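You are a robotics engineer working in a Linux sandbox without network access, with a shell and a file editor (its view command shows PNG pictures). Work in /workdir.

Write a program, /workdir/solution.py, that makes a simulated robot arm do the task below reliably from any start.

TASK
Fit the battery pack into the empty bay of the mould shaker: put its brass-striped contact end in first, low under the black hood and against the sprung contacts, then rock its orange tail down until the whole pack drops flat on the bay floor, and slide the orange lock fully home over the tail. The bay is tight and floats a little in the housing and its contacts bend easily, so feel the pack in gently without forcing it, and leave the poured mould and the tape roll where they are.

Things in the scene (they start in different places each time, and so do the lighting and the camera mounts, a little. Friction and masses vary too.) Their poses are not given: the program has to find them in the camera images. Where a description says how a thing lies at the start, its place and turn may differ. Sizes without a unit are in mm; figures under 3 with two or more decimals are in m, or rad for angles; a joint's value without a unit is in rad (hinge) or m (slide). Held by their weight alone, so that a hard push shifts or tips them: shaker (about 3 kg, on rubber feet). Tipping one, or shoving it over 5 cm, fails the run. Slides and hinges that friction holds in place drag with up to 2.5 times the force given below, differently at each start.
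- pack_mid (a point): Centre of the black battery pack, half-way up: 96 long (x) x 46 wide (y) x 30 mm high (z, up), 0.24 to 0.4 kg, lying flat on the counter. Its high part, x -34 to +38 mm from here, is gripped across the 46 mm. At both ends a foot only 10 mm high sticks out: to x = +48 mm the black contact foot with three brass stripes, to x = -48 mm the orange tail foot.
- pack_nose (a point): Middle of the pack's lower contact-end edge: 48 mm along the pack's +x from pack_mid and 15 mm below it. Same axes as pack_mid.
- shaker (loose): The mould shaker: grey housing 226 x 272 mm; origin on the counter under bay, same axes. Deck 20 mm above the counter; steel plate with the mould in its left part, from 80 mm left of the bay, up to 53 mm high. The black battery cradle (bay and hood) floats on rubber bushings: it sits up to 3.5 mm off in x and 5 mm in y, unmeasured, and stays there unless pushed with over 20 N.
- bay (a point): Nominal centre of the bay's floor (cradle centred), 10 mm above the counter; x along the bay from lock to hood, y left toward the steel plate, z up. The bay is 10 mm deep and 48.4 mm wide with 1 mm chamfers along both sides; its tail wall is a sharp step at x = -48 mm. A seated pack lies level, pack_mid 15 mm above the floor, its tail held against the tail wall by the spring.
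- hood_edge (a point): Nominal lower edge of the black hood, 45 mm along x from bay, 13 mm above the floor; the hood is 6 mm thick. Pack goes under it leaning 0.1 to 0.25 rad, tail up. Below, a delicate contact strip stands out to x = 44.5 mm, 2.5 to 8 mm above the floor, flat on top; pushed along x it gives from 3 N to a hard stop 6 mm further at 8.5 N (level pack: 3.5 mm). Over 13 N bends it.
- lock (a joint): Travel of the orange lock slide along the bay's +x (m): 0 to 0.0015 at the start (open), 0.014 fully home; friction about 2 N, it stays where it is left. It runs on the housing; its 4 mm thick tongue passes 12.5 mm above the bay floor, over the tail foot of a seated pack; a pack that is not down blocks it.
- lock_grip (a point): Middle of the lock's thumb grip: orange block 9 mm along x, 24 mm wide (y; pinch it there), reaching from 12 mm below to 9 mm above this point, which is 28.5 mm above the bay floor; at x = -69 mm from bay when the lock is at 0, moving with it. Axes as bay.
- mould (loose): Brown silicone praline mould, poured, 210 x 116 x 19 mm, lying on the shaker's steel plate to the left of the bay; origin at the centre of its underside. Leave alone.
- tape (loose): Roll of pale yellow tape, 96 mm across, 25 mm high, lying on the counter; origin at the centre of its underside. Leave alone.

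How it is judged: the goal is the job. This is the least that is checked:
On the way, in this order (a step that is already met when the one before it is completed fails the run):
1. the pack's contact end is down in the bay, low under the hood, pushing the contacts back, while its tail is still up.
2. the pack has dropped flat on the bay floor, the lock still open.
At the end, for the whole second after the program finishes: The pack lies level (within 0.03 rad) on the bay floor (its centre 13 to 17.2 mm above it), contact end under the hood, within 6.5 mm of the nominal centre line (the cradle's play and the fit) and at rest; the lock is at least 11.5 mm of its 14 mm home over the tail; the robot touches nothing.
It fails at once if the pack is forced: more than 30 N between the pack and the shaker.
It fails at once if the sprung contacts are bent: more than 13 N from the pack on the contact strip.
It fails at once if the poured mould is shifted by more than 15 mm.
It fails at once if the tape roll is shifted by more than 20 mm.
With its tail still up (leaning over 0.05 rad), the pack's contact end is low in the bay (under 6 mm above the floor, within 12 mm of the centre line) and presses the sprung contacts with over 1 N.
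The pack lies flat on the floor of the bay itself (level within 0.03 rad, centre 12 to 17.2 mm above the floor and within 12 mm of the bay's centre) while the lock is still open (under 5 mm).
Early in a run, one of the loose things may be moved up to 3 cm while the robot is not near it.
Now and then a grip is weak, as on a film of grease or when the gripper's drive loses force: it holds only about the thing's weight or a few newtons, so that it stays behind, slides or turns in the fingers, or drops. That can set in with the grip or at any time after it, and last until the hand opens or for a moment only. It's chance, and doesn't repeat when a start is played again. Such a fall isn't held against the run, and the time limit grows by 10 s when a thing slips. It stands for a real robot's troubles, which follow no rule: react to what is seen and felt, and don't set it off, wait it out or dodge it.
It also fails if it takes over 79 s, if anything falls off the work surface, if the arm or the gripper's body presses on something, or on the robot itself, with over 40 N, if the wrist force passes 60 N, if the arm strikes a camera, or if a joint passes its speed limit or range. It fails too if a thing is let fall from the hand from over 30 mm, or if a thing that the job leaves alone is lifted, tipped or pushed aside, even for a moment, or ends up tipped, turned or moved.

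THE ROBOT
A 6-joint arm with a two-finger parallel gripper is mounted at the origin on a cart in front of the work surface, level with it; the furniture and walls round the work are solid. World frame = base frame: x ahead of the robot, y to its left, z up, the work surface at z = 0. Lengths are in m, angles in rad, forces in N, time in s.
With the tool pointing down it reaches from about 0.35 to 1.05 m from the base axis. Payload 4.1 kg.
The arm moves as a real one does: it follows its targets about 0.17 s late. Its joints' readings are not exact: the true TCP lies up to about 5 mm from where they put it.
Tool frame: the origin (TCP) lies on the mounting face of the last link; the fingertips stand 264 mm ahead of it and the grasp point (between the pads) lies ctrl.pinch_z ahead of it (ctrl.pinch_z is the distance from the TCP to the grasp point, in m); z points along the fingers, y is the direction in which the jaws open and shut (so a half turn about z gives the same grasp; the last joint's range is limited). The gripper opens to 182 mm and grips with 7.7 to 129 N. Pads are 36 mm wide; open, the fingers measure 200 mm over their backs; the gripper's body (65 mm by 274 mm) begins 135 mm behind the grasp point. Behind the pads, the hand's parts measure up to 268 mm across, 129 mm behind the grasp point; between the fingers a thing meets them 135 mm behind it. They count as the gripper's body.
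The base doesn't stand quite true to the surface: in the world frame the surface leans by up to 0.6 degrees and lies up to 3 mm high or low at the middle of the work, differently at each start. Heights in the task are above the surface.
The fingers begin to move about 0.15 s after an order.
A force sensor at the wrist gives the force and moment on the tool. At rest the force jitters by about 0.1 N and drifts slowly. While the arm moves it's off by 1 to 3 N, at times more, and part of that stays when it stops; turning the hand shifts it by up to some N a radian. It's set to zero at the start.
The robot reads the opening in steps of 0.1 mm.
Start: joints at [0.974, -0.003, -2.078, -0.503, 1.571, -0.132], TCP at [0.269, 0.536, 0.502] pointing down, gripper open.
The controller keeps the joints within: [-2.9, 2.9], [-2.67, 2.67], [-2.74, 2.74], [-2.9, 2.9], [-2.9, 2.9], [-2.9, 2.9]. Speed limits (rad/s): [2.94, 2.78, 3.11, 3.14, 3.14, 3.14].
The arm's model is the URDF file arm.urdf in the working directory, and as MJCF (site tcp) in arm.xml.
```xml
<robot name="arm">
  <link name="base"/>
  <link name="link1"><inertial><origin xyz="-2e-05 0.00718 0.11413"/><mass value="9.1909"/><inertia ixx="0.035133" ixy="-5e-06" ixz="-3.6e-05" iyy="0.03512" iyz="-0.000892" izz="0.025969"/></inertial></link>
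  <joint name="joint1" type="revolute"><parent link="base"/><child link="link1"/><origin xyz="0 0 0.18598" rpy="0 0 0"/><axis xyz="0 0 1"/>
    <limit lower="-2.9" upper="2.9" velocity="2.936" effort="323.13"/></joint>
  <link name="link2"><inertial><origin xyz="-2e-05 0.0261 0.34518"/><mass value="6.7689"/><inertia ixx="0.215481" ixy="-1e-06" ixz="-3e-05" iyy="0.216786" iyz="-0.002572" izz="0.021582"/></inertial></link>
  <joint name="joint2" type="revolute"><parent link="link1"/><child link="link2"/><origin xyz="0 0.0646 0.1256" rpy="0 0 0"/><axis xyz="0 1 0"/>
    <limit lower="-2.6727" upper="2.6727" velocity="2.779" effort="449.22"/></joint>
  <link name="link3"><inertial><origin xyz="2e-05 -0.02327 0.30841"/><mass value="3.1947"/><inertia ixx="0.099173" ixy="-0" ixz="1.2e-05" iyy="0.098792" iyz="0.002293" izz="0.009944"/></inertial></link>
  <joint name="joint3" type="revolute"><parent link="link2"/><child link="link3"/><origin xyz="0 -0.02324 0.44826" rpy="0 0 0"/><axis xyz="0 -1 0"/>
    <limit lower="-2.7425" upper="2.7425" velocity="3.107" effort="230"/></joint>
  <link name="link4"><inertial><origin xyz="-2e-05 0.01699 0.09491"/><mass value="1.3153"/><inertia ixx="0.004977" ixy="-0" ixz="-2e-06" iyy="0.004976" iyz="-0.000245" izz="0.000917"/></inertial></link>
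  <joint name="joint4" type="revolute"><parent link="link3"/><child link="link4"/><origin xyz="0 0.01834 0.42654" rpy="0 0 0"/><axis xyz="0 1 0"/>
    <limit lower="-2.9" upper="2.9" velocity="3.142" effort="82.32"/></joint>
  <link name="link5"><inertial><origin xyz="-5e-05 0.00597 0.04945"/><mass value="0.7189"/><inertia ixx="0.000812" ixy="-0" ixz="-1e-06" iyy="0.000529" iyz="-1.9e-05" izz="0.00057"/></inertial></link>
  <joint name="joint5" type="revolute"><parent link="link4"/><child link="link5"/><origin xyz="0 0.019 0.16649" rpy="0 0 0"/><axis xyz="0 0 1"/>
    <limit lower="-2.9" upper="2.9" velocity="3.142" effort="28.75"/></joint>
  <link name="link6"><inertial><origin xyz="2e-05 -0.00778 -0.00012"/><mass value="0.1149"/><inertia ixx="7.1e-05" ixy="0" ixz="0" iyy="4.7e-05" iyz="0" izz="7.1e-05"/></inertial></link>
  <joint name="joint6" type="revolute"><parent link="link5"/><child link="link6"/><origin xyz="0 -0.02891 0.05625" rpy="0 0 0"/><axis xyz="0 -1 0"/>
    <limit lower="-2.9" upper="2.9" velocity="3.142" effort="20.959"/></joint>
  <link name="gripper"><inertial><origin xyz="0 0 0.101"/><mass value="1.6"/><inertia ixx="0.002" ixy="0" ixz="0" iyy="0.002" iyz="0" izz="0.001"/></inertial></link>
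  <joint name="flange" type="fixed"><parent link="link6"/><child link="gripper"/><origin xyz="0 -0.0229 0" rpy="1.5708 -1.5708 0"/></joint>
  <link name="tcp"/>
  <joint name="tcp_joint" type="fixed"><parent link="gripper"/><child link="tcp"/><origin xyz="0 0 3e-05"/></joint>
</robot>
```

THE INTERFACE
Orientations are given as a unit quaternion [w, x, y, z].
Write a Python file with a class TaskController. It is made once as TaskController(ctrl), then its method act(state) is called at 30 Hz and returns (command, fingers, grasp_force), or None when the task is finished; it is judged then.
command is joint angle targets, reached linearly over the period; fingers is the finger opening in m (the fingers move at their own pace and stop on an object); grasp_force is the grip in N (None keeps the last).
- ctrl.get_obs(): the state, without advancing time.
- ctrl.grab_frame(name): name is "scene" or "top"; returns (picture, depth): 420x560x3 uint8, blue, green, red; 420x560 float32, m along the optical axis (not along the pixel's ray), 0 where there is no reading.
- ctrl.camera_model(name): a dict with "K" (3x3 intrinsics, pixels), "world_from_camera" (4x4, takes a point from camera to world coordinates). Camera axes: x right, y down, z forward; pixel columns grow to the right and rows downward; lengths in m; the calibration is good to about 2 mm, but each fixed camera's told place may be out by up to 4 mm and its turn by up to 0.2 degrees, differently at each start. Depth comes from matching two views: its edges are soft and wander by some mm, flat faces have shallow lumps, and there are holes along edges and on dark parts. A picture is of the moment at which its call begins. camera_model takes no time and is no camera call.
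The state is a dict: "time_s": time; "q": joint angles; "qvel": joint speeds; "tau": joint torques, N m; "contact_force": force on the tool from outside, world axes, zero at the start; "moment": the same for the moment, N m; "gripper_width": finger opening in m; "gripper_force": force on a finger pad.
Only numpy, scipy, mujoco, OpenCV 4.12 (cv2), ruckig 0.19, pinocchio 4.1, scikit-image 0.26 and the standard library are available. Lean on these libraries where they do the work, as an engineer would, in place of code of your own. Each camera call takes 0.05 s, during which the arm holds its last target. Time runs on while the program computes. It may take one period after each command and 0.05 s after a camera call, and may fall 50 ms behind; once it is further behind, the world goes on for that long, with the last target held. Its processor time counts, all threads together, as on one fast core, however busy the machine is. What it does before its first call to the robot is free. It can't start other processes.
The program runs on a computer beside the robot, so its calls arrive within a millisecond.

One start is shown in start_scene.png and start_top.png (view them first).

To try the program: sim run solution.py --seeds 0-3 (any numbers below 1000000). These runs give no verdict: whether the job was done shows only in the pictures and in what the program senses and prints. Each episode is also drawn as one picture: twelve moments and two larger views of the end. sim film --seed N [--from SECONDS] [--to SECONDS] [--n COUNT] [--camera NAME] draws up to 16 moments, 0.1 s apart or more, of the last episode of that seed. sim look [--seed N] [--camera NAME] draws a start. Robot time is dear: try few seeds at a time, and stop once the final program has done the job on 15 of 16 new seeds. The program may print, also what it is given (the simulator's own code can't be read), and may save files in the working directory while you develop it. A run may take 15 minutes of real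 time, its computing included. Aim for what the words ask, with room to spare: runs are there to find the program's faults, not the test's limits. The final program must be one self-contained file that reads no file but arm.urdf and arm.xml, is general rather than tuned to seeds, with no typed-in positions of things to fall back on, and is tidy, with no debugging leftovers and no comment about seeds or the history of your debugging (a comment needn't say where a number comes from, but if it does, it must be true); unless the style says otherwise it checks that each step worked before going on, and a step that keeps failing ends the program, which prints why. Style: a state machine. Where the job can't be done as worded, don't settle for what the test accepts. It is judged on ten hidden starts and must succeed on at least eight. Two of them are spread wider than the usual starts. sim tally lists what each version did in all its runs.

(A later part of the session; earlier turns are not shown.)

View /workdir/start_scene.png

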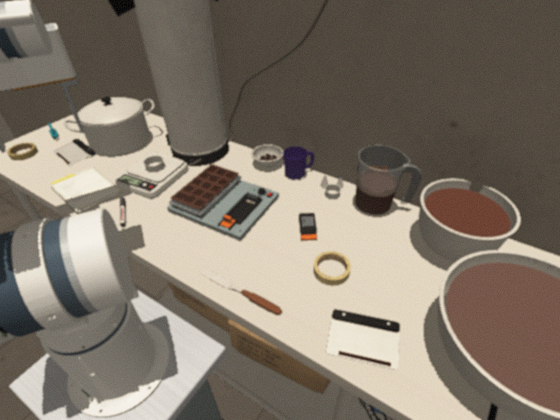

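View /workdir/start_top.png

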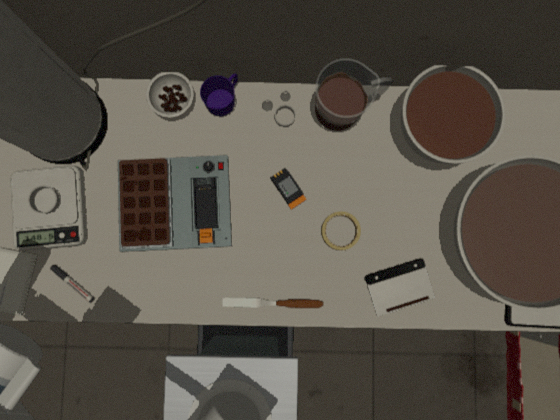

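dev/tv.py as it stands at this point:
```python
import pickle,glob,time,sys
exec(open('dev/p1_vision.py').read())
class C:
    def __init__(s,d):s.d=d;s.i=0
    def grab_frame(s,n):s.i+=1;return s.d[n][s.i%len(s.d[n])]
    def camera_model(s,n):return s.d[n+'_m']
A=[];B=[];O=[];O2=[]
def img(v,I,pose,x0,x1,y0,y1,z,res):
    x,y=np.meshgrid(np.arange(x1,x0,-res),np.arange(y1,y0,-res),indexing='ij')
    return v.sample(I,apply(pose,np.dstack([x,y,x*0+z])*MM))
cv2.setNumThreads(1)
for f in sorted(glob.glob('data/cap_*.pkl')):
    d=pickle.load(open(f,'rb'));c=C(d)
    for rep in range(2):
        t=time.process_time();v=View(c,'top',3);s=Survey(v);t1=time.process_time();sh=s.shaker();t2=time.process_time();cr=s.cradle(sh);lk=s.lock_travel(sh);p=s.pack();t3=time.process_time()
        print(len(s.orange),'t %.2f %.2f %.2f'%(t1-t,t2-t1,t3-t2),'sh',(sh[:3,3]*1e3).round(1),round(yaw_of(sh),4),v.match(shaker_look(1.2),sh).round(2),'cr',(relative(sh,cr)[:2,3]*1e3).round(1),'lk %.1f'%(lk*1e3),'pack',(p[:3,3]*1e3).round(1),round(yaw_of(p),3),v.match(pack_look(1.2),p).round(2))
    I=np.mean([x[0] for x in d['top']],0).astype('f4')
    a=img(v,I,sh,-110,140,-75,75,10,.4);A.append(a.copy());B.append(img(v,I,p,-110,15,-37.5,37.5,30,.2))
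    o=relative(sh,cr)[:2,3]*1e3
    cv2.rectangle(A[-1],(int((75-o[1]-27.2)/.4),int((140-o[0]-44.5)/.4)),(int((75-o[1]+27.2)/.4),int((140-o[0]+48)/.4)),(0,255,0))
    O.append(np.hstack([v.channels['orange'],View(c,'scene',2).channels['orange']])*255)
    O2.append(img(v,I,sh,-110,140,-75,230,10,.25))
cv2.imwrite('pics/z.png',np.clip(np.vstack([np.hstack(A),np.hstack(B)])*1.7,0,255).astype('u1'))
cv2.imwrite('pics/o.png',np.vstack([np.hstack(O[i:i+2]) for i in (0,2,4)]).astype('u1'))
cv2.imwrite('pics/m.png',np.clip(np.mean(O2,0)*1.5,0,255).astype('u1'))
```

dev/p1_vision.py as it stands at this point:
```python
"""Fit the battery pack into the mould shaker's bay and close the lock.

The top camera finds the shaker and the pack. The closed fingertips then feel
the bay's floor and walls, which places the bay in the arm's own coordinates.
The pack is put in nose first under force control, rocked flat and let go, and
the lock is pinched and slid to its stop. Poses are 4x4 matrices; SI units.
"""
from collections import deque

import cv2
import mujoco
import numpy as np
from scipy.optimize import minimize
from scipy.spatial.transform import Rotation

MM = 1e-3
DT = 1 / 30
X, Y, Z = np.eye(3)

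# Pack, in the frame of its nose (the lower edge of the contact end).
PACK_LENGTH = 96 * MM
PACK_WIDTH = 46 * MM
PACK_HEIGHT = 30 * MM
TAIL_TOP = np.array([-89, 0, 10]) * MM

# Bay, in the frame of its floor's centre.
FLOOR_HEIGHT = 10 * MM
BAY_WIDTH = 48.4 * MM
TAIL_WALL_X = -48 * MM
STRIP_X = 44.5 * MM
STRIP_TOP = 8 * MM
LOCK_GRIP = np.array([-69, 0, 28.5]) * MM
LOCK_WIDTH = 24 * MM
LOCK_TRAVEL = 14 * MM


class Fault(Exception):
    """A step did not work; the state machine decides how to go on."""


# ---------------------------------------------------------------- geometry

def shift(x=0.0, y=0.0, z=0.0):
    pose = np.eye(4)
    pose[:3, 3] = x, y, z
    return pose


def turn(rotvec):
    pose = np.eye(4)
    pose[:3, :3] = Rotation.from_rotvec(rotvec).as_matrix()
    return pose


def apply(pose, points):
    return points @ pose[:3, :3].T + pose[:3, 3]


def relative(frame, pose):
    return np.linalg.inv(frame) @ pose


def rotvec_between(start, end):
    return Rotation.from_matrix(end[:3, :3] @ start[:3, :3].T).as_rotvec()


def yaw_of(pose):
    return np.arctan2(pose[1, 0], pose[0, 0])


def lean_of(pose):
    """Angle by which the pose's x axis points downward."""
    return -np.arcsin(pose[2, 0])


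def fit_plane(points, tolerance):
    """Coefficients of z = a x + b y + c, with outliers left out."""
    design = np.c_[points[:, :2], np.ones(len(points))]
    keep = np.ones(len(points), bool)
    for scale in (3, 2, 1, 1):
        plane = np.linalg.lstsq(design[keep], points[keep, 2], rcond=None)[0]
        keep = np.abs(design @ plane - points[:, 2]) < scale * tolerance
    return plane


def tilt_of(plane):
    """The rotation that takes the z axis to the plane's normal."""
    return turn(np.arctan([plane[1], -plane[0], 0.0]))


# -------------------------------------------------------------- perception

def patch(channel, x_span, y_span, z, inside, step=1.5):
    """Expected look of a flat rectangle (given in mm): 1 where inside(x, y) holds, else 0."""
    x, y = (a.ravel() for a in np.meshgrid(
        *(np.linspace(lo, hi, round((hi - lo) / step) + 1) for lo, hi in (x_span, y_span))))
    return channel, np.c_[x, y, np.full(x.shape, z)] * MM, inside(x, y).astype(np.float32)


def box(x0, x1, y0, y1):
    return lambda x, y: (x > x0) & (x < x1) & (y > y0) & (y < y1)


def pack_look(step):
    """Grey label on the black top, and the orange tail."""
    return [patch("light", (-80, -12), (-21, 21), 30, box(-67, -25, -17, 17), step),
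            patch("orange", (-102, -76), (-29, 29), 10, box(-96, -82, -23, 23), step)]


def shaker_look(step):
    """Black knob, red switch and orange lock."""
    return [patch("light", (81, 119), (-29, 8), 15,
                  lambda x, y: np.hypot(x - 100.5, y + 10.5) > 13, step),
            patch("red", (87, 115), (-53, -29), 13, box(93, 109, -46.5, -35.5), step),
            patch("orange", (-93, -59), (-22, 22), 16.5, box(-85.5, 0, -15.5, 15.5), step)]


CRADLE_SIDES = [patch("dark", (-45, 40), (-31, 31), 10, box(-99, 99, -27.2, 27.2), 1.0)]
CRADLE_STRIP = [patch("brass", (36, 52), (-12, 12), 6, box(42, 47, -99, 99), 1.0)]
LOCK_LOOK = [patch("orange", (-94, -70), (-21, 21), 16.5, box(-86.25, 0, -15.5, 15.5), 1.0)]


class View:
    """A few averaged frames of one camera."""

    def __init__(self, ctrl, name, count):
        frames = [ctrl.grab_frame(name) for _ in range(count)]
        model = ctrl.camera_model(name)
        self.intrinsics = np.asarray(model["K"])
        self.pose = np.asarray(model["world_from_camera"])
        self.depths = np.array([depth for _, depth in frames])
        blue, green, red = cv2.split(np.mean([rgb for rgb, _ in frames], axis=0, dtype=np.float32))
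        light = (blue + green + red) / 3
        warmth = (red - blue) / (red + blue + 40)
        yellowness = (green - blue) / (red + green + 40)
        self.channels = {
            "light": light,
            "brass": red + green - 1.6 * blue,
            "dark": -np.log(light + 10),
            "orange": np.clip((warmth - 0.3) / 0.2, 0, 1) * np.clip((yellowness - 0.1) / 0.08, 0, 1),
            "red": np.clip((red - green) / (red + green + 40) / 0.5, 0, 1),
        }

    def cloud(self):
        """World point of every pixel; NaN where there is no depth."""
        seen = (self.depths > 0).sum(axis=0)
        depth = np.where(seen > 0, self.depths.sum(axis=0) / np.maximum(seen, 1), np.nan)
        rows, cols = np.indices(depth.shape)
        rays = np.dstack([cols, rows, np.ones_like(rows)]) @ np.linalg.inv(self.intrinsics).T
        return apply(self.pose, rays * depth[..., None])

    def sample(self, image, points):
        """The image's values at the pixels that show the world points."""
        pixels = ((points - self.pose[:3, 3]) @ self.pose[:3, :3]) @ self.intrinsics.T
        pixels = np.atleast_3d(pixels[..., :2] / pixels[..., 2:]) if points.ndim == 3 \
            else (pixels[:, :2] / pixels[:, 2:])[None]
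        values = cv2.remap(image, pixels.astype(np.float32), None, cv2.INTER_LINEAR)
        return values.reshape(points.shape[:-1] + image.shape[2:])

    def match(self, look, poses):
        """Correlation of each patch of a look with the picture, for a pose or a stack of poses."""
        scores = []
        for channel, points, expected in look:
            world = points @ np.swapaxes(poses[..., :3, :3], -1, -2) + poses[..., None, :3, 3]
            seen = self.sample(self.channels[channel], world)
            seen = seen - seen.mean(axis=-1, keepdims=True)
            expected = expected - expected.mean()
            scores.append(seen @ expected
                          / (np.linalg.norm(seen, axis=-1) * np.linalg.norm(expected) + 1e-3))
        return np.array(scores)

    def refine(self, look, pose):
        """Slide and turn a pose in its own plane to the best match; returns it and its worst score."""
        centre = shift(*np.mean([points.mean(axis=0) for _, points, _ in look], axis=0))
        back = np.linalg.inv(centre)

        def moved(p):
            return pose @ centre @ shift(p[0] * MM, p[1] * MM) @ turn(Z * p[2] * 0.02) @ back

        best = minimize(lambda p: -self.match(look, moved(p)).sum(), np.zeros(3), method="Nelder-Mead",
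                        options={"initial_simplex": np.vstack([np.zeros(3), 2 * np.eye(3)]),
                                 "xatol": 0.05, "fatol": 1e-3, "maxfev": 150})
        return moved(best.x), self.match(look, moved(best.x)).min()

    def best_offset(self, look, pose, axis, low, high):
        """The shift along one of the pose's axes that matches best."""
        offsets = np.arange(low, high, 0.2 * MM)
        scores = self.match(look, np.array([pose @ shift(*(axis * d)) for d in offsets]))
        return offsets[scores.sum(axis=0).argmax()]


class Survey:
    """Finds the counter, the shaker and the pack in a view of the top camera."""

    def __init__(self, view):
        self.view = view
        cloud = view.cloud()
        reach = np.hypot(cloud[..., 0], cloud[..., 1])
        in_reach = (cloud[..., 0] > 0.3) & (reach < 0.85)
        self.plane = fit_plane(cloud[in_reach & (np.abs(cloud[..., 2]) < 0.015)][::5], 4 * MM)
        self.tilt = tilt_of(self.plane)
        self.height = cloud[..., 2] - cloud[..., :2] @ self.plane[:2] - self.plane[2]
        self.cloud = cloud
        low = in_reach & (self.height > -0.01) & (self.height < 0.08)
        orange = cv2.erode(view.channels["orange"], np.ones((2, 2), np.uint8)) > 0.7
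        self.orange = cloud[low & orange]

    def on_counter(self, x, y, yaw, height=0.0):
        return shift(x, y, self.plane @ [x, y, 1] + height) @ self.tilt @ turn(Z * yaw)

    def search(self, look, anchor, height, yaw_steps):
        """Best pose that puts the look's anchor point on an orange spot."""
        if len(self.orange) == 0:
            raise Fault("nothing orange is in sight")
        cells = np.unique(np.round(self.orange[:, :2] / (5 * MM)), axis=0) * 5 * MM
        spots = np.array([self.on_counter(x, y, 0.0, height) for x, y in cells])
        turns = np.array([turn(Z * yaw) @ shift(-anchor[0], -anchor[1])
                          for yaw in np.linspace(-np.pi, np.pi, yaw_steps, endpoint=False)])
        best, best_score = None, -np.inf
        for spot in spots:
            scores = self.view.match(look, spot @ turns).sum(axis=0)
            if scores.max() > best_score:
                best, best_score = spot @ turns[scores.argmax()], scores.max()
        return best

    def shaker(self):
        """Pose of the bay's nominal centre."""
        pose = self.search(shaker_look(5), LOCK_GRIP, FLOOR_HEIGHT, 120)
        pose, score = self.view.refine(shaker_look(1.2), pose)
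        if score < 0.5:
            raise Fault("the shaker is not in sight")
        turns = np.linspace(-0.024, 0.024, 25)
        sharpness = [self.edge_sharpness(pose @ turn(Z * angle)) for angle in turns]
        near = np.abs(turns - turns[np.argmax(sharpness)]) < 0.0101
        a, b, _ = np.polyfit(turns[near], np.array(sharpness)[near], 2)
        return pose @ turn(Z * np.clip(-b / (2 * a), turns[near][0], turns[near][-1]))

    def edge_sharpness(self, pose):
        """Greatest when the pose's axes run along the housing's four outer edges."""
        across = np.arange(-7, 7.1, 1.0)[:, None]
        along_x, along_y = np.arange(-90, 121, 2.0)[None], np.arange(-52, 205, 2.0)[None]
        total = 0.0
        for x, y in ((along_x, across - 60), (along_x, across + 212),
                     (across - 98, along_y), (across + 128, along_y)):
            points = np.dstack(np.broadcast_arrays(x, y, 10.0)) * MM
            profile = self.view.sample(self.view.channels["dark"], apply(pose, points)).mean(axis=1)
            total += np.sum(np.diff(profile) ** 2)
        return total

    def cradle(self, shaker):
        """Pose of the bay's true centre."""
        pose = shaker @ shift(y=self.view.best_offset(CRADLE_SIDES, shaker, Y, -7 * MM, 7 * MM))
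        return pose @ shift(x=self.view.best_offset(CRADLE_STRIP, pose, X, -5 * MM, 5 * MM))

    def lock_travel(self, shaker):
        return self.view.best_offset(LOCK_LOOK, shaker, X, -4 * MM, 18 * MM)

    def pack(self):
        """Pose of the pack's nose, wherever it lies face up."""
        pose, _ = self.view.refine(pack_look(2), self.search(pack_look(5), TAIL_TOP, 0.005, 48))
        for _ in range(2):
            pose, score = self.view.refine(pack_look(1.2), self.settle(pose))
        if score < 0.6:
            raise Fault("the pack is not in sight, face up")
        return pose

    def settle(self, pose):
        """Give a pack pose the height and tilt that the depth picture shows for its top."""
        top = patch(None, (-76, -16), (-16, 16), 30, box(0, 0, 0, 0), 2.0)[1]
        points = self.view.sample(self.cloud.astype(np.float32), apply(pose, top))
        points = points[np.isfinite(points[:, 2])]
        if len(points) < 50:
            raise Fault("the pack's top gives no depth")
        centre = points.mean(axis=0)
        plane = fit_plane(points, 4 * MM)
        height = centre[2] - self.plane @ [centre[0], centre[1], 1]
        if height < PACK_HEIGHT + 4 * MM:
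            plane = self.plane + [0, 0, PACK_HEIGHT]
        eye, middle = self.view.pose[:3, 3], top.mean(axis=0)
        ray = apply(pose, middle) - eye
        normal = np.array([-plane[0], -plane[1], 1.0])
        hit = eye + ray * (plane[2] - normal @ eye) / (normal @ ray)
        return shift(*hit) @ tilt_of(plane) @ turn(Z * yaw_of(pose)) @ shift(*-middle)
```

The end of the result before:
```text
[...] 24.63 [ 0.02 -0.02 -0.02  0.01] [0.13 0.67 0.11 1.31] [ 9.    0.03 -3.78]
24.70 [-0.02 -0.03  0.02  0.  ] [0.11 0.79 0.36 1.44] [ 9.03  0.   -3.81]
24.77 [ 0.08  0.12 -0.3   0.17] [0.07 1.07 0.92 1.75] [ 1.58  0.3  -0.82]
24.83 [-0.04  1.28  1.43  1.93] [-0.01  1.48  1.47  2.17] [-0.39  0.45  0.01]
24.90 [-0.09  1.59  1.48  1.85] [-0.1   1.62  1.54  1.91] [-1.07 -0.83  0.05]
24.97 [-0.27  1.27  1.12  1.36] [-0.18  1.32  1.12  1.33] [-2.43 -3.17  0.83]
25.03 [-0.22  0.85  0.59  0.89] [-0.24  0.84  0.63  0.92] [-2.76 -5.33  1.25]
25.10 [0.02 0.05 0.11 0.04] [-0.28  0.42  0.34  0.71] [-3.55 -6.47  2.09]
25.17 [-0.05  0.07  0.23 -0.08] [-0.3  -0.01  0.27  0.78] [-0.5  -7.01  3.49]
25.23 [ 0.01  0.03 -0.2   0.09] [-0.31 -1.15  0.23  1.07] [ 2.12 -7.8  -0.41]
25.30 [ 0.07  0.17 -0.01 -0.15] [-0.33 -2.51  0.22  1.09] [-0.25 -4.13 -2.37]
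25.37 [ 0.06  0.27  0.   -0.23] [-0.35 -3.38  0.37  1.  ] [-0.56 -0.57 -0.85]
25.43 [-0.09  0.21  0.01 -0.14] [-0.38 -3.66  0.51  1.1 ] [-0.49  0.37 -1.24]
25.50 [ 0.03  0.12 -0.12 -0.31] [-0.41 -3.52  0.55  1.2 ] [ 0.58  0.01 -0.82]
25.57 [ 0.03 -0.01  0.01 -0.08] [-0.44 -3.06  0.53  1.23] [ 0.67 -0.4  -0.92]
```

```bash
cd /workdir; cat > dev/fit4.py <<'E'
import numpy as np,mujoco
m=mujoco.MjModel.from_xml_path('arm.xml');D=mujoco.MjData(m);np.set_printoptions(suppress=True,precision=3,linewidth=200)
for fn in ('j1','j2'):
    d=np.load('data/%s.npz'%fn);t,Q,V,T=[d[k] for k in 'tQVT'];A=np.gradient(V,t,axis=0);R=[]
    for q,v,a,tau in zip(Q,V,A,T):
        D.qpos[:]=q;D.qvel[:]=v;D.qacc[:]=a;mujoco.mj_inverse(m,D);R.append(tau-D.qfrc_inverse)
    R=np.array(R)
    for j in range(6):
        s=np.sign(V[:,j]);k=(abs(V[:,j])>.004)&(np.roll(s*abs(V[:,j]),2)*s>.004)&(np.roll(V[:,j],-2)*s>.004)&((t<5.5)|(t>25.5)|(fn=='j2'))
        X=np.c_[s,V[:,j],s*0+1][k];c=np.linalg.lstsq(X,R[k,j],rcond=None)[0]
        X2=np.c_[X,(s*abs(T[:,j]-R[:,j]))[k]];c2=np.linalg.lstsq(X2,R[k,j],rcond=None)[0]
        print(fn,j,k.sum(),c,'%.2f'%(X@c-R[k,j]).std(),c2,'%.2f'%(X2@c2-R[k,j]).std(),'vmax %.2f'%abs(V[:,j]).max(),np.median(abs(T-R)[k,j]).round(1))
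E
python dev/fit4.py
```

```text
j1 0 92 [29.889 34.979 -0.117] 1.01 [29.853 34.88  -0.089  0.01 ] 1.01 vmax 1.14 8.0
j1 1 229 [23.621 30.962 -0.13 ] 0.86 [22.705 31.219 -0.22   0.035] 0.76 vmax 0.53 25.3
j1 2 184 [18.091 17.679  0.091] 0.29 [17.226 16.84   0.106  0.047] 0.23 vmax 0.58 21.1
j1 3 265 [ 5.752  2.136 -0.044] 0.07 [ 5.694  2.137 -0.044  0.009] 0.07 vmax 0.61 6.3
j1 4 64 [ 2.108  1.368 -0.008] 0.01 [ 2.107  1.308 -0.008  0.055] 0.01 vmax 0.05 0.0
j1 5 118 [1.189 0.414 0.002] 0.01 [ 1.189  0.42   0.002 -0.038] 0.01 vmax 0.20 0.0
j2 0 179 [29.933 35.045 -0.083] 0.78 [29.936 35.054 -0.086 -0.001] 0.78 vmax 1.21 1.5
j2 1 192 [23.758 29.981  0.195] 0.82 [23.48  30.044  0.191  0.01 ] 0.81 vmax 0.46 26.5
j2 2 165 [18.559 17.007  0.217] 0.32 [17.697 16.803  0.236  0.034] 0.29 vmax 0.49 25.4
j2 3 170 [ 5.775  2.113 -0.052] 0.06 [ 5.434  2.09  -0.055  0.052] 0.06 vmax 0.31 6.5
j2 4 109 [2.112 1.095 0.015] 0.01 [2.112 1.03  0.015 0.071] 0.01 vmax 0.17 0.1
j2 5 157 [ 1.19   0.443 -0.001] 0.01 [ 1.19   0.441 -0.001  0.051] 0.01 vmax 0.19 0.0
```

```bash
cd /workdir; cat > dev/p2_arm.py <<'E'

# --------------------------------------------------------------------- arm

class Kinematics:
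    """Model of the arm. The hand frame lies between the fingertips: y across the jaws, z up the fingers."""

    HAND = shift(z=0.264) @ turn(X * np.pi)
    JOINT_LIMITS = np.array([2.9, 2.67, 2.74, 2.9, 2.9, 2.9]) - 0.02

    def __init__(self):
        self.model = mujoco.MjModel.from_xml_path("arm.xml")
        self.data = mujoco.MjData(self.model)

    def forward(self, q):
        self.data.qpos[:] = q
        mujoco.mj_kinematics(self.model, self.data)
        site = self.data.site("tcp")
        pose = shift(*site.xpos)
        pose[:3, :3] = site.xmat.reshape(3, 3)
        return pose @ self.HAND

    def inverse(self, pose, q):
        jacobian = np.zeros((6, 6))
        for _ in range(20):
            now = self.forward(q)
            error = np.r_[pose[:3, 3] - now[:3, 3], rotvec_between(now, pose)]
            if np.linalg.norm(error) < 1e-6 and np.all(np.abs(q) < self.JOINT_LIMITS):
                return q
            mujoco.mj_comPos(self.model, self.data)
            mujoco.mj_jac(self.model, self.data, jacobian[:3], jacobian[3:], now[:3, 3],
                          self.model.site("tcp").bodyid[0])
            q = q + np.linalg.solve(jacobian, error)
        raise Fault("the pose is out of the arm's reach")

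    def torque(self, q, velocity=0.0, acceleration=0.0):
        """Joint torques for a motion without friction."""
        self.data.qpos[:], self.data.qvel[:], self.data.qacc[:] = q, velocity, acceleration
        mujoco.mj_inverse(self.model, self.data)
        return self.data.qfrc_inverse.copy()


class Servo:
    """Turns wanted joint angles into targets that cancel the drives' lag and friction.

    Each drive smooths its target and follows it with a PID loop. Left alone, a
    joint that reverses sticks until the hand is millimetres off, and the loop's
    integrator halts in contact. So the integrator's share is read from the
    measured torque and replaced by the torque that the wanted motion needs.
    The constants were identified from this arm's torque readings.
    """

    STIFFNESS = np.array([4610, 6400, 3275, 1175, 411, 398.0])
    DAMPING_TIME = np.array([0.083, 0.074, 0.054, 0.028, 0.024, 0.013])
    INTEGRAL_RATE = 4.0
    SMOOTHING_TIMES = 0.0855, 0.0537
    FRICTION = np.array([29.9, 23.7, 18.3, 5.76, 2.11, 1.19])
    VISCOSITY = np.array([35, 30, 17, 2.1, 1.1, 0.44])
    BREAKAWAY = 0.25
    LAG = 0.075

    def __init__(self, kinematics, state):
        self.kinematics = kinematics
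        q = np.array(state["q"])
        first, second = self.SMOOTHING_TIMES
        # Filter state: first stage, second stage, target, rate of the target.
        system = np.array([[-1 / first, 0, 1 / first, 0], [1 / second, -1 / second, 0, 0],
                           [0, 0, 0, 1], [0, 0, 0, 0]])
        self.period = expm(system * DT)
        self.undelayed_part = expm(system * DT / 4)
        self.filter = np.array([q, q, q, np.zeros(6)])
        self.acting = self.filter
        self.time = state["time_s"] - DT
        self.wanted = deque([q] * 3, maxlen=3)
        self.direction = np.zeros(6)
        self.trim = np.zeros(6)
        self.integral = None
        self.activity = 1.0

    def pull(self, filter_state):
        """The angle toward which the drive's P and D terms pull a joint at rest."""
        rate = (filter_state[0] - filter_state[1]) / self.SMOOTHING_TIMES[1]
        return filter_state[1] + self.DAMPING_TIME * rate

    def ramp(self, filter_state, target):
        return np.array([*filter_state[:3], (target - filter_state[2]) / DT])

    def advance(self, target):
        start = self.ramp(self.filter, target)
        self.acting, self.filter = self.undelayed_part @ start, self.period @ start

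    def pull_ahead(self, target):
        """The pull two periods on, if the target is sent now and then held."""
        return self.pull(self.period @ self.ramp(self.period @ self.ramp(self.filter, target), target))

    def observe_integrator(self, state):
        """The integrator's share of the torque, as an angle, by the time a new target acts."""
        missed = round((state["time_s"] - self.time) / DT) - 1
        self.time = state["time_s"]
        for _ in range(missed):
            self.advance(self.filter[2])
        q, velocity = state["q"], state["qvel"]
        effort = (state["tau"] - self.kinematics.torque(q, velocity)) / self.STIFFNESS
        integral = effort - (self.pull(self.acting) - q - self.DAMPING_TIME * velocity)
        growth = self.INTEGRAL_RATE * DT * (self.acting[1] - q)
        if self.integral is not None and not missed:
            inertia = 1e-3 ** 2
            self.activity = np.clip((growth @ (integral - self.integral) + inertia * self.activity)
                                    / (growth @ growth + inertia), 0, 1)
        self.integral = integral
        return integral + self.activity * growth * self.LAG / DT

    def target(self, state, wanted):
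        integral = self.observe_integrator(state)
        q, moving = state["q"], np.abs(state["qvel"]) > 0.0025
        velocity = (wanted - self.wanted[-1]) / DT
        acceleration = (velocity - (self.wanted[-1] - self.wanted[-2]) / DT) / DT
        lag_error = self.wanted[-1] - velocity * (self.LAG - DT) - q
        self.wanted.append(wanted)

        sticking = self.BREAKAWAY * self.FRICTION / self.STIFFNESS
        intent = wanted + DT * velocity - q
        self.direction = np.where(np.abs(velocity) > 0.012, np.sign(velocity),
                                  np.where(np.abs(intent) > 0.4 * sticking, np.sign(intent), self.direction))
        nudge = np.where(moving | (np.abs(intent) < 0.6 * sticking), 0.0,
                         np.clip(1.1 * sticking - np.abs(wanted - q), 0, None)) * self.direction
        slow = moving & (np.abs(velocity) < 0.15)
        self.trim = np.clip(self.trim + np.where(slow, 3.0 * DT * lag_error, 0.0), -2 * sticking, 2 * sticking)

        inertial = self.kinematics.torque(q, 0.0, acceleration) - self.kinematics.torque(q)
        torque = self.FRICTION * self.direction + self.VISCOSITY * velocity + 0.7 * inertial
        pull = wanted + self.DAMPING_TIME * velocity + torque / self.STIFFNESS + self.trim + nudge - integral
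        base = self.pull_ahead(wanted)
        target = wanted + (pull - base) / (self.pull_ahead(wanted + 1) - base)
        target = np.clip(target, -Kinematics.JOINT_LIMITS, Kinematics.JOINT_LIMITS)
        self.advance(target)
        return target

E
sed -i 's/^from scipy.optimize import minimize/from scipy.linalg import expm\nfrom scipy.optimize import minimize/' dev/p1_vision.py
cat > dev/mysim.py <<'E'
exec(open('dev/p1_vision.py').read()+open('dev/p2_arm.py').read())
import sys
class Sim:
    def __init__(s,q,delay=.024,frozen=None,fs=1.27):
        s.m=mujoco.MjModel.from_xml_path('arm.xml');s.m.opt.timestep=s.h=1/1200;s.m.opt.noslip_iterations=5;s.d=mujoco.MjData(s.m);s.d.qpos[:]=q
        s.m.dof_damping[:]=Servo.VISCOSITY;s.m.dof_solimp[:,:2]=.999;s.m.dof_solref[:,0]=.003
        s.x1=q.copy();s.x2=q.copy();s.I=np.zeros(6);s.buf=deque([q.copy()]*int(delay/s.h));s.c=q.copy();s.t=0;s.tau=None;s.st=np.ones(6);s.frozen=frozen;s.fs=fs
        mujoco.mj_forward(s.m,s.d);s.tau=s.d.qfrc_bias.copy();s.rng=np.random.default_rng(0);s.ext=None;s.F=np.zeros(3);s.Ff=0;s.K=Kinematics();s.pk=0
    def state(s):
        n=s.rng.standard_normal
        return dict(time_s=s.t,q=s.d.qpos+n(6)*4e-6,qvel=s.d.qvel+n(6)*5e-4,tau=s.tau+n(6)*np.array([.05,.05,.04,.02,.015,.015]),contact_force=s.F+n(3)*.2)
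    def step(s,c):
        for i in range(40):
            s.buf.append(s.c+(c-s.c)*(i+1)/40);u=s.buf.popleft()
            s.x1+=(u-s.x1)*s.h/.08;v=(s.x1-s.x2)/.06;s.x2+=v*s.h;q,qd=s.d.qpos,s.d.qvel
            s.Ff+=(np.linalg.norm(s.F)-s.Ff)*s.h/.07
            if not(s.frozen or s.Ff>5 or abs(v).max()>.25):s.I+=4*(s.x2-q)*s.h
            s.tau=s.d.qfrc_bias+Servo.STIFFNESS*1.01*(s.x2-q+s.I+Servo.DAMPING_TIME*(v-qd))
            s.st+=np.where(abs(qd)<4e-4,(1-s.st)/.08,-s.st/.02)*s.h
            s.m.dof_frictionloss[:]=Servo.FRICTION*np.array([1,1.03,.97,1,1,1])*(1+(s.fs-1)*s.st)
            s.d.qfrc_applied[:]=s.tau
            if s.ext:
                P=s.K.forward(q);s.F=s.ext(P[:3,3]);s.pk=max(s.pk,np.linalg.norm(s.F));mujoco.mj_applyFT(s.m,s.d,s.F,np.zeros(3),P[:3,3],7,s.d.qfrc_applied)
            mujoco.mj_step(s.m,s.d)
        s.c=c.copy();s.t+=DT
K=Kinematics();P0=shift(.55,0,.02);q0=K.inverse(P0,np.array([-.15,.35,-2.4,-1.2,1.57,0]))
def path():
    L=[P0]*10
    def mv(p,T,lin=False):
        a=L[-1];r=rotvec_between(a,p);n=int(T/DT)
        for i in range(1,n+1):
            u=i/n;u=u if lin else u**3*(10-15*u+6*u*u);P=turn(r*u)@a;P[:3,3]=a[:3,3]+u*(p[:3,3]-a[:3,3]);L.append(P)
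        L.extend([p]*12)
    mv(P0@shift(z=.08),.8);mv(P0@shift(y=-.2,z=.03),1.3);mv(P0@shift(z=.03),1.3);mv(P0,.7)
    for d,T in (((0,0,-.008),1),((0,0,.001),.2),((0,.01,0),1.2),((0,-.02,0),1.5),((0,.001,0),.2),((-.01,0,0),1)):mv(shift(*d)@L[-1],T,True)
    mv(L[-1]@turn(Y*.25),1.2);mv(shift(z=-.005)@L[-1],1,True);mv(shift(z=.0008)@L[-1],.2);mv(shift(.011)@L[-1],2,True);mv(L[-1]@turn(-Y*.25),3)
    return L
if __name__=='__main__':
  L=path();img=np.full((1200,2000,3),255,'u1')
  for n,(kw,use) in enumerate((({},0),({},1),({'frozen':1},1),({'delay':.035},1))):
    S=Sim(q0,**kw);sv=Servo(K,S.state());q=q0;E=[]
    for i,P in enumerate(L):
        st=S.state();q=K.inverse(P,q);S.step(sv.target(st,q) if use else q)
        ref=(L[max(i-2,0)]*.75+L[max(i-3,0)]*.25) if use else L[max(i-6,0)]
        E.append((K.forward(st['q'])[:3,3]-ref[:3,3])*1e3)
    E=np.array(E);print(kw,use,abs(E[:190]).max(0).round(2),abs(E[190:]).max(0).round(2),E[190:].std(0).round(2))
    for y in (-2,-1,0,1,2):cv2.line(img,(0,n*300+150-y*40),(2000,n*300+150-y*40),(210,210,210))
    for k,c in enumerate(((0,0,255),(0,160,0),(255,0,0))):cv2.polylines(img,[np.c_[np.arange(len(E))/len(E)*2000,n*300+150-np.clip(E[:,k],-3.7,3.7)*40].astype('i4')],False,c,1,16)
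  cv2.imwrite('pics/s.png',img)
E
python dev/mysim.py
```

View /workdir/pics/s.png

```text
{} 0 [5.26 5.51 3.38] [6.37 5.28 3.64] [1.22 1.46 0.86]
{} 1 [2.21 3.73 3.56] [1.69 1.03 1.46] [0.6  0.32 0.38]
{'frozen': 1} 1 [2.14 3.63 3.82] [1.43 1.13 1.44] [0.41 0.27 0.29]
{'delay': 0.035} 1 [2.23 3.83 3.99] [2.81 2.1  1.95] [1.18 0.76 0.72]
```

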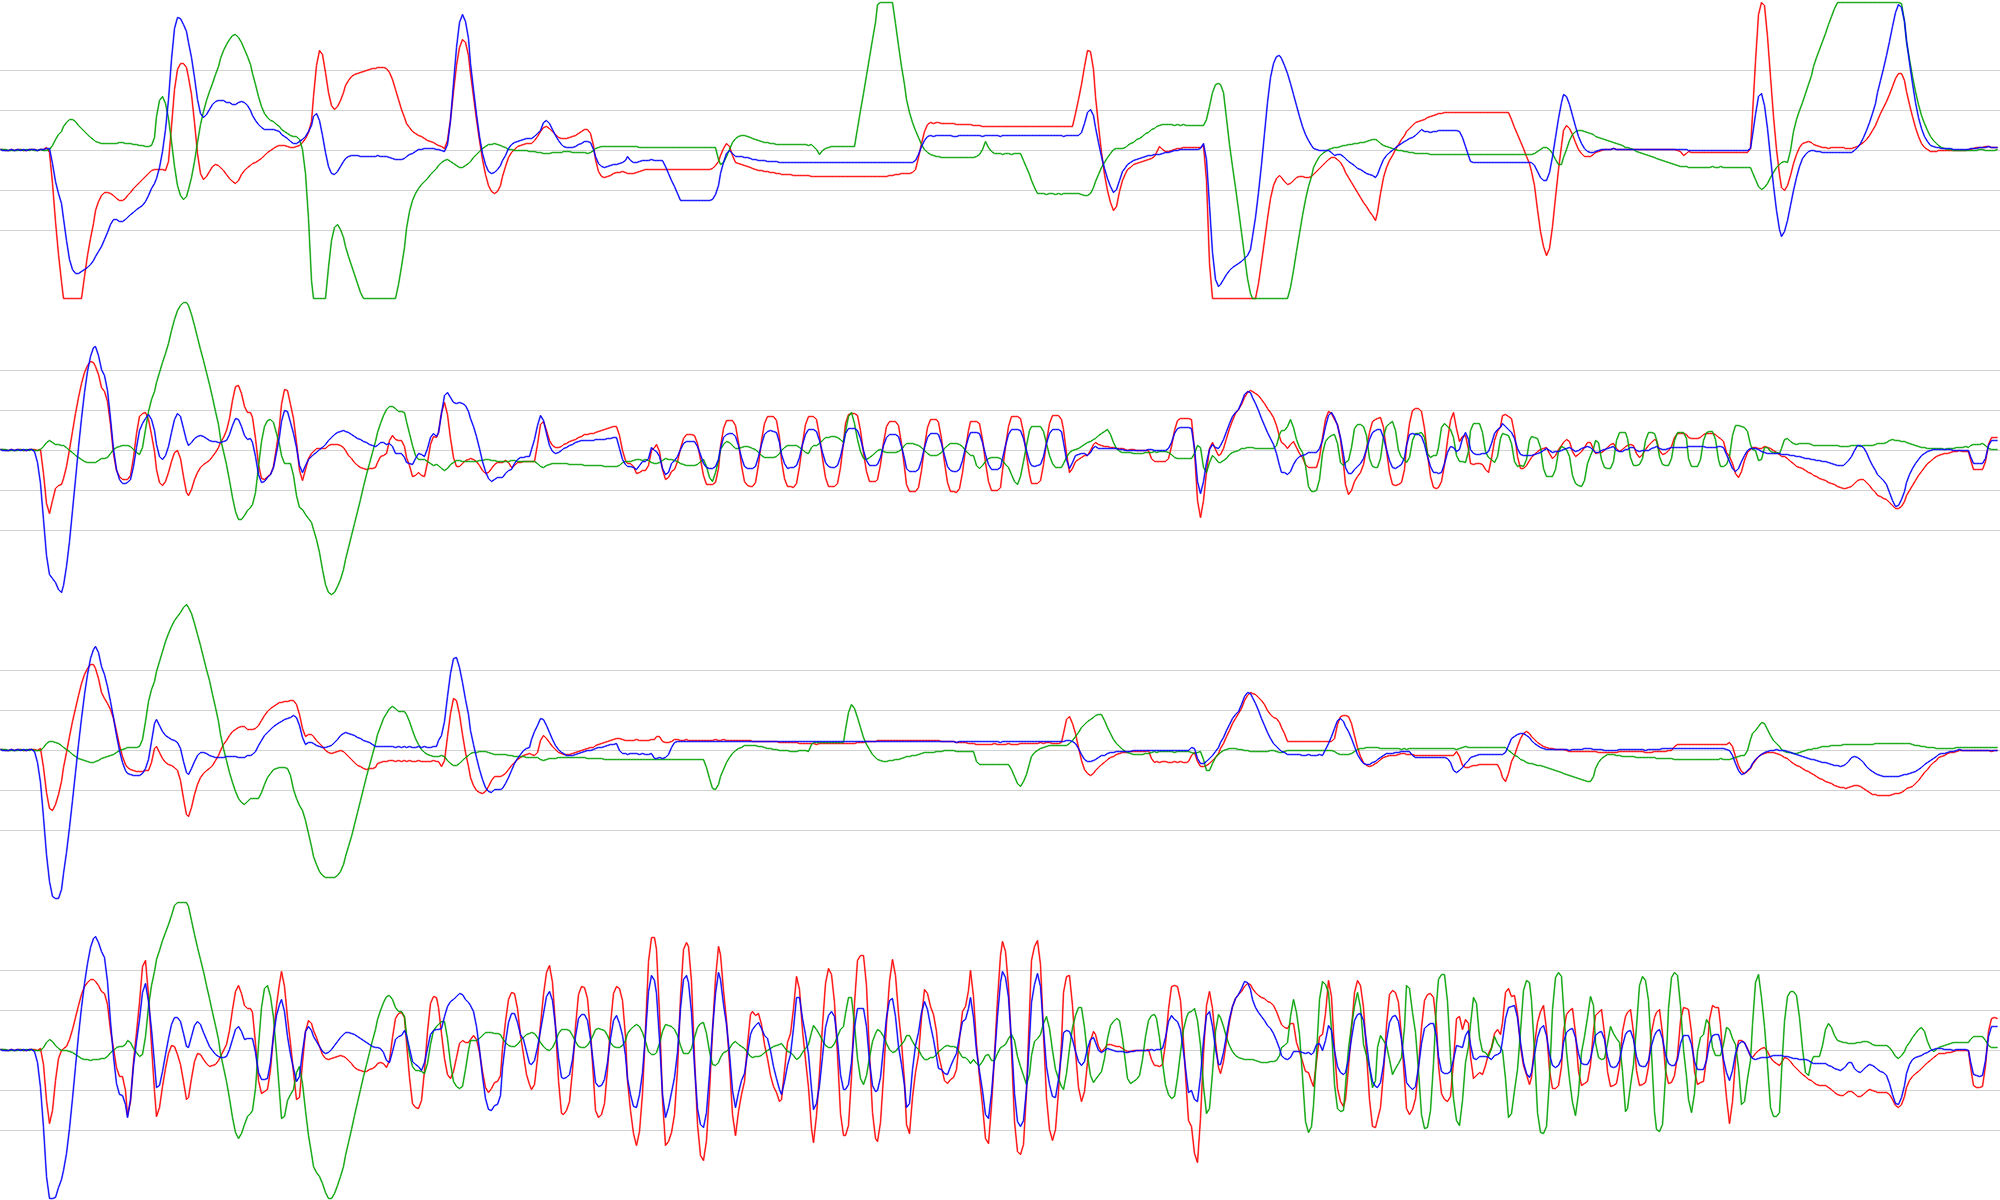

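```bash
cd /workdir; python - <<'E'
s=open('dev/p2_arm.py').read()
i=s.index('    def pull_ahead')
s=s[:i]+'''    def pull_ahead(self, target, velocity):
        """The pull two periods on, if the target is sent now and then goes on at the velocity."""
        after_one = self.period @ self.ramp(self.filter, target)
        return self.pull(self.period @ self.ramp(after_one, target + velocity * DT))

    def observe_integrator(self, state):
        """Update the integrator's share of the torque, as an angle, and how freely it runs."""
        missed = round((state["time_s"] - self.time) / DT) - 1
        self.time = state["time_s"]
        for _ in range(missed):
            self.advance(self.filter[2])
        q, velocity = state["q"], state["qvel"]
        effort = (state["tau"] - self.kinematics.torque(q, velocity)) / self.STIFFNESS
        reading = effort - (self.pull(self.acting) - q - self.DAMPING_TIME * velocity)
        gap = self.acting[1] - q
        if self.reading is None or missed:
            self.integral = reading
        else:
            growth = self.INTEGRAL_RATE * DT * (gap + self.gap) / 2
            prior = (P['prior'] * MM) ** 2
            self.activity = np.clip((growth @ (reading - self.reading) + prior * self.activity)
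                                    / (growth @ growth + prior), 0, 1)
            self.integral = self.integral + self.activity * growth
            self.integral += P['L'] * (reading - self.integral)
        self.reading, self.gap = reading, gap

    def target(self, state, wanted):
        self.observe_integrator(state)
        q, moving = state["q"], np.abs(state["qvel"]) > 0.0025
        velocity = (wanted - self.wanted) / DT
        acceleration = (velocity - self.velocity) / DT
        self.wanted, self.velocity = wanted, velocity
        error = wanted - velocity * self.LAG - q

        sticking = self.BREAKAWAY * self.FRICTION / self.STIFFNESS
        intent = wanted + P['lead'] * velocity - q
        self.direction = np.where(np.abs(velocity) > P['v'], np.sign(velocity),
                                  np.where(np.abs(intent) > P['db'] * sticking, np.sign(intent), self.direction))
        self.preload += P['a'] * (self.direction - self.preload)
        stuck = ~moving & (intent * self.direction > P['nb'] * sticking) & (self.preload * self.direction > 0.8)
        self.nudge = np.where(stuck, np.minimum(self.nudge + P['nr'] * sticking, sticking), 0.0)
        slow = moving & (np.abs(velocity) < 0.15)
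        self.trim = np.clip(self.trim + np.where(slow, P['ki'] * DT * error, 0.0), -2 * sticking, 2 * sticking)

        inertial = self.kinematics.torque(q, 0.0, acceleration) - self.kinematics.torque(q)
        torque = P['f'] * self.FRICTION * self.preload + self.VISCOSITY * velocity + P['m'] * inertial
        offset = torque / self.STIFFNESS + self.trim + self.nudge * self.direction - self.integral
        growth = self.activity * self.INTEGRAL_RATE * P['h']
        offset = (offset - growth * P['w'] * (self.filter[1] - q - velocity * DT * 0.75)) / (1 + growth * (1 - P['w']))
        pull = wanted + (self.DAMPING_TIME + DT / 2) * velocity + offset
        base = self.pull_ahead(wanted, velocity)
        target = wanted + (pull - base) / (self.pull_ahead(wanted + 1, velocity) - base)
        target = np.clip(target, -Kinematics.JOINT_LIMITS, Kinematics.JOINT_LIMITS)
        self.advance(target)
        return target

P=dict(prior=1,L=.5,lead=.03,v=.012,db=.5,a=.6,nb=.7,nr=.25,ki=3,f=1,m=.7,h=.09,w=.5)
'''
s=s.replace('''        self.wanted = deque([q] * 3, maxlen=3)
        self.direction = np.zeros(6)
        self.trim = np.zeros(6)
        self.integral = None
''','''        self.wanted = q
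        self.velocity, self.direction, self.preload, self.nudge, self.trim = np.zeros((5, 6))
        self.reading = self.integral = self.gap = None
''')
open('dev/p2_arm.py','w').write(s)
m=open('dev/mysim.py').read()
m=m.replace('P=s.K.forward(q);s.F=s.ext(P[:3,3])','X_=s.K.forward(q);s.F=s.ext(X_[:3,3])').replace('np.zeros(3),P[:3,3]','np.zeros(3),X_[:3,3]')
m=m[:m.index("if __name__")]+'''
L=path();QS=[];q=q0
for p in L:q=K.inverse(p,q);QS.append(q)
CASES=({},{'frozen':1},{'delay':.032},{'delay':.016})
def trial(kw):
    S=Sim(q0,**kw);sv=Servo(K,S.state());E=[]
    for i,q in enumerate(QS):
        st=S.state();S.step(sv.target(st,q))
        ref=(L[max(i-2,0)]*.75+L[max(i-3,0)]*.25)
        E.append((K.forward(st['q'])[:3,3]-ref[:3,3])*1e3)
    return np.array(E)
def cost(p):
    P.update(p);c=0
    for kw in CASES:
        E=trial(kw);c+=np.mean(E[190:]**4)**.25+2*np.diff(E[190:],axis=0).std()+.03*E[:190].std()
    return c/4
def plot():
  img=np.full((1200,2000,3),255,'u1')
  for n,kw in enumerate(CASES):
    E=trial(kw);print(kw,abs(E[:190]).max(0).round(2),abs(E[190:]).max(0).round(2),E[190:].std(0).round(2))
    for y in (-2,-1,0,1,2):cv2.line(img,(0,n*300+150-y*40),(2000,n*300+150-y*40),(210,210,210))
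    for k,c in enumerate(((0,0,255),(0,160,0),(255,0,0))):cv2.polylines(img,[np.c_[np.arange(len(E))/len(E)*2000,n*300+150-np.clip(E[:,k],-3.7,3.7)*40].astype('i4')],False,c,1,16)
  cv2.imwrite('pics/s.png',img)
if __name__=='__main__':
  from multiprocessing import Pool
  best=dict(P);bc=cost(best);print(bc);rng=np.random.default_rng(0)
  with Pool(4) as pool:
    for it in range(22):
        c=[{k:(min(v*np.exp(rng.normal()*(.04 if k=='f' else .3)),1 if k in 'Lawfm' else 9) if rng.random()<.35 else v) for k,v in best.items()} for _ in range(8)]
        r=pool.map(cost,c)
        if min(r)<bc:bc=min(r);best=c[np.argmin(r)];print(it,round(bc,3),{k:round(float(v),3) for k,v in best.items()},flush=True)
  P.update(best);plot()
'''
open('dev/mysim.py','w').write(m)
E
time OMP_NUM_THREADS=1 OPENBLAS_NUM_THREADS=1 python dev/mysim.py
```

View /workdir/pics/s.png

```text
0.8651494036241786
0 0.763 {'prior': 1.0, 'L': 0.5, 'lead': 0.044, 'v': 0.012, 'db': 0.5, 'a': 0.962, 'nb': 0.7, 'nr': 0.25, 'ki': 4.088, 'f': 1.0, 'm': 0.7, 'h': 0.09, 'w': 0.581}
1 0.663 {'prior': 0.64, 'L': 0.484, 'lead': 0.044, 'v': 0.012, 'db': 0.5, 'a': 0.962, 'nb': 0.652, 'nr': 0.25, 'ki': 4.088, 'f': 1.0, 'm': 1.0, 'h': 0.124, 'w': 0.581}
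2 0.618 {'prior': 0.825, 'L': 0.321, 'lead': 0.059, 'v': 0.012, 'db': 0.374, 'a': 0.962, 'nb': 0.652, 'nr': 0.319, 'ki': 4.088, 'f': 1.0, 'm': 1.0, 'h': 0.124, 'w': 0.771}
3 0.612 {'prior': 0.825, 'L': 0.321, 'lead': 0.059, 'v': 0.012, 'db': 0.374, 'a': 0.962, 'nb': 0.649, 'nr': 0.319, 'ki': 5.266, 'f': 1.0, 'm': 1.0, 'h': 0.124, 'w': 1.0}
4 0.597 {'prior': 1.033, 'L': 0.262, 'lead': 0.049, 'v': 0.012, 'db': 0.225, 'a': 0.962, 'nb': 0.649, 'nr': 0.452, 'ki': 5.266, 'f': 1.0, 'm': 1.0, 'h': 0.124, 'w': 0.694}
5 0.596 {'prior': 1.033, 'L': 0.236, 'lead': 0.049, 'v': 0.012, 'db': 0.169, 'a': 0.783, 'nb': 0.649, 'nr': 0.452, 'ki': 5.266, 'f': 0.943, 'm': 1.0, 'h': 0.09, 'w': 0.694}
6 0.595 {'prior': 1.033, 'L': 0.227, 'lead': 0.049, 'v': 0.012, 'db': 0.169, 'a': 0.783, 'nb': 0.649, 'nr': 0.452, 'ki': 5.266, 'f': 0.943, 'm': 1.0, 'h': 0.09, 'w': 0.694}
11 0.593 {'prior': 1.033, 'L': 0.227, 'lead': 0.049, 'v': 0.012, 'db': 0.169, 'a': 0.935, 'nb': 0.649, 'nr': 0.452, 'ki': 5.266, 'f': 0.943, 'm': 1.0, 'h': 0.09, 'w': 0.728}
12 0.571 {'prior': 1.033, 'L': 0.249, 'lead': 0.049, 'v': 0.011, 'db': 0.169, 'a': 0.935, 'nb': 0.649, 'nr': 0.452, 'ki': 5.266, 'f': 0.943, 'm': 1.0, 'h': 0.09, 'w': 1.0}
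17 0.564 {'prior': 1.051, 'L': 0.249, 'lead': 0.058, 'v': 0.009, 'db': 0.169, 'a': 0.935, 'nb': 0.649, 'nr': 0.452, 'ki': 3.014, 'f': 0.943, 'm': 1.0, 'h': 0.09, 'w': 1.0}
21 0.554 {'prior': 0.704, 'L': 0.249, 'lead': 0.058, 'v': 0.009, 'db': 0.158, 'a': 1.0, 'nb': 0.602, 'nr': 0.452, 'ki': 2.107, 'f': 0.953, 'm': 1.0, 'h': 0.099, 'w': 1.0}
{} [1.4  1.3  2.06] [0.9  0.92 0.87] [0.31 0.25 0.23]
{'frozen': 1} [1.41 1.49 2.42] [0.81 0.68 0.78] [0.33 0.26 0.22]
{'delay': 0.032} [1.61 2.14 2.85] [0.9  0.8  1.17] [0.3  0.28 0.24]
{'delay': 0.016} [1.81 0.74 1.49] [0.84 0.92 0.63] [0.27 0.25 0.19]

real	4m40.415s
user	16m7.121s
sys	0m0.361s
```

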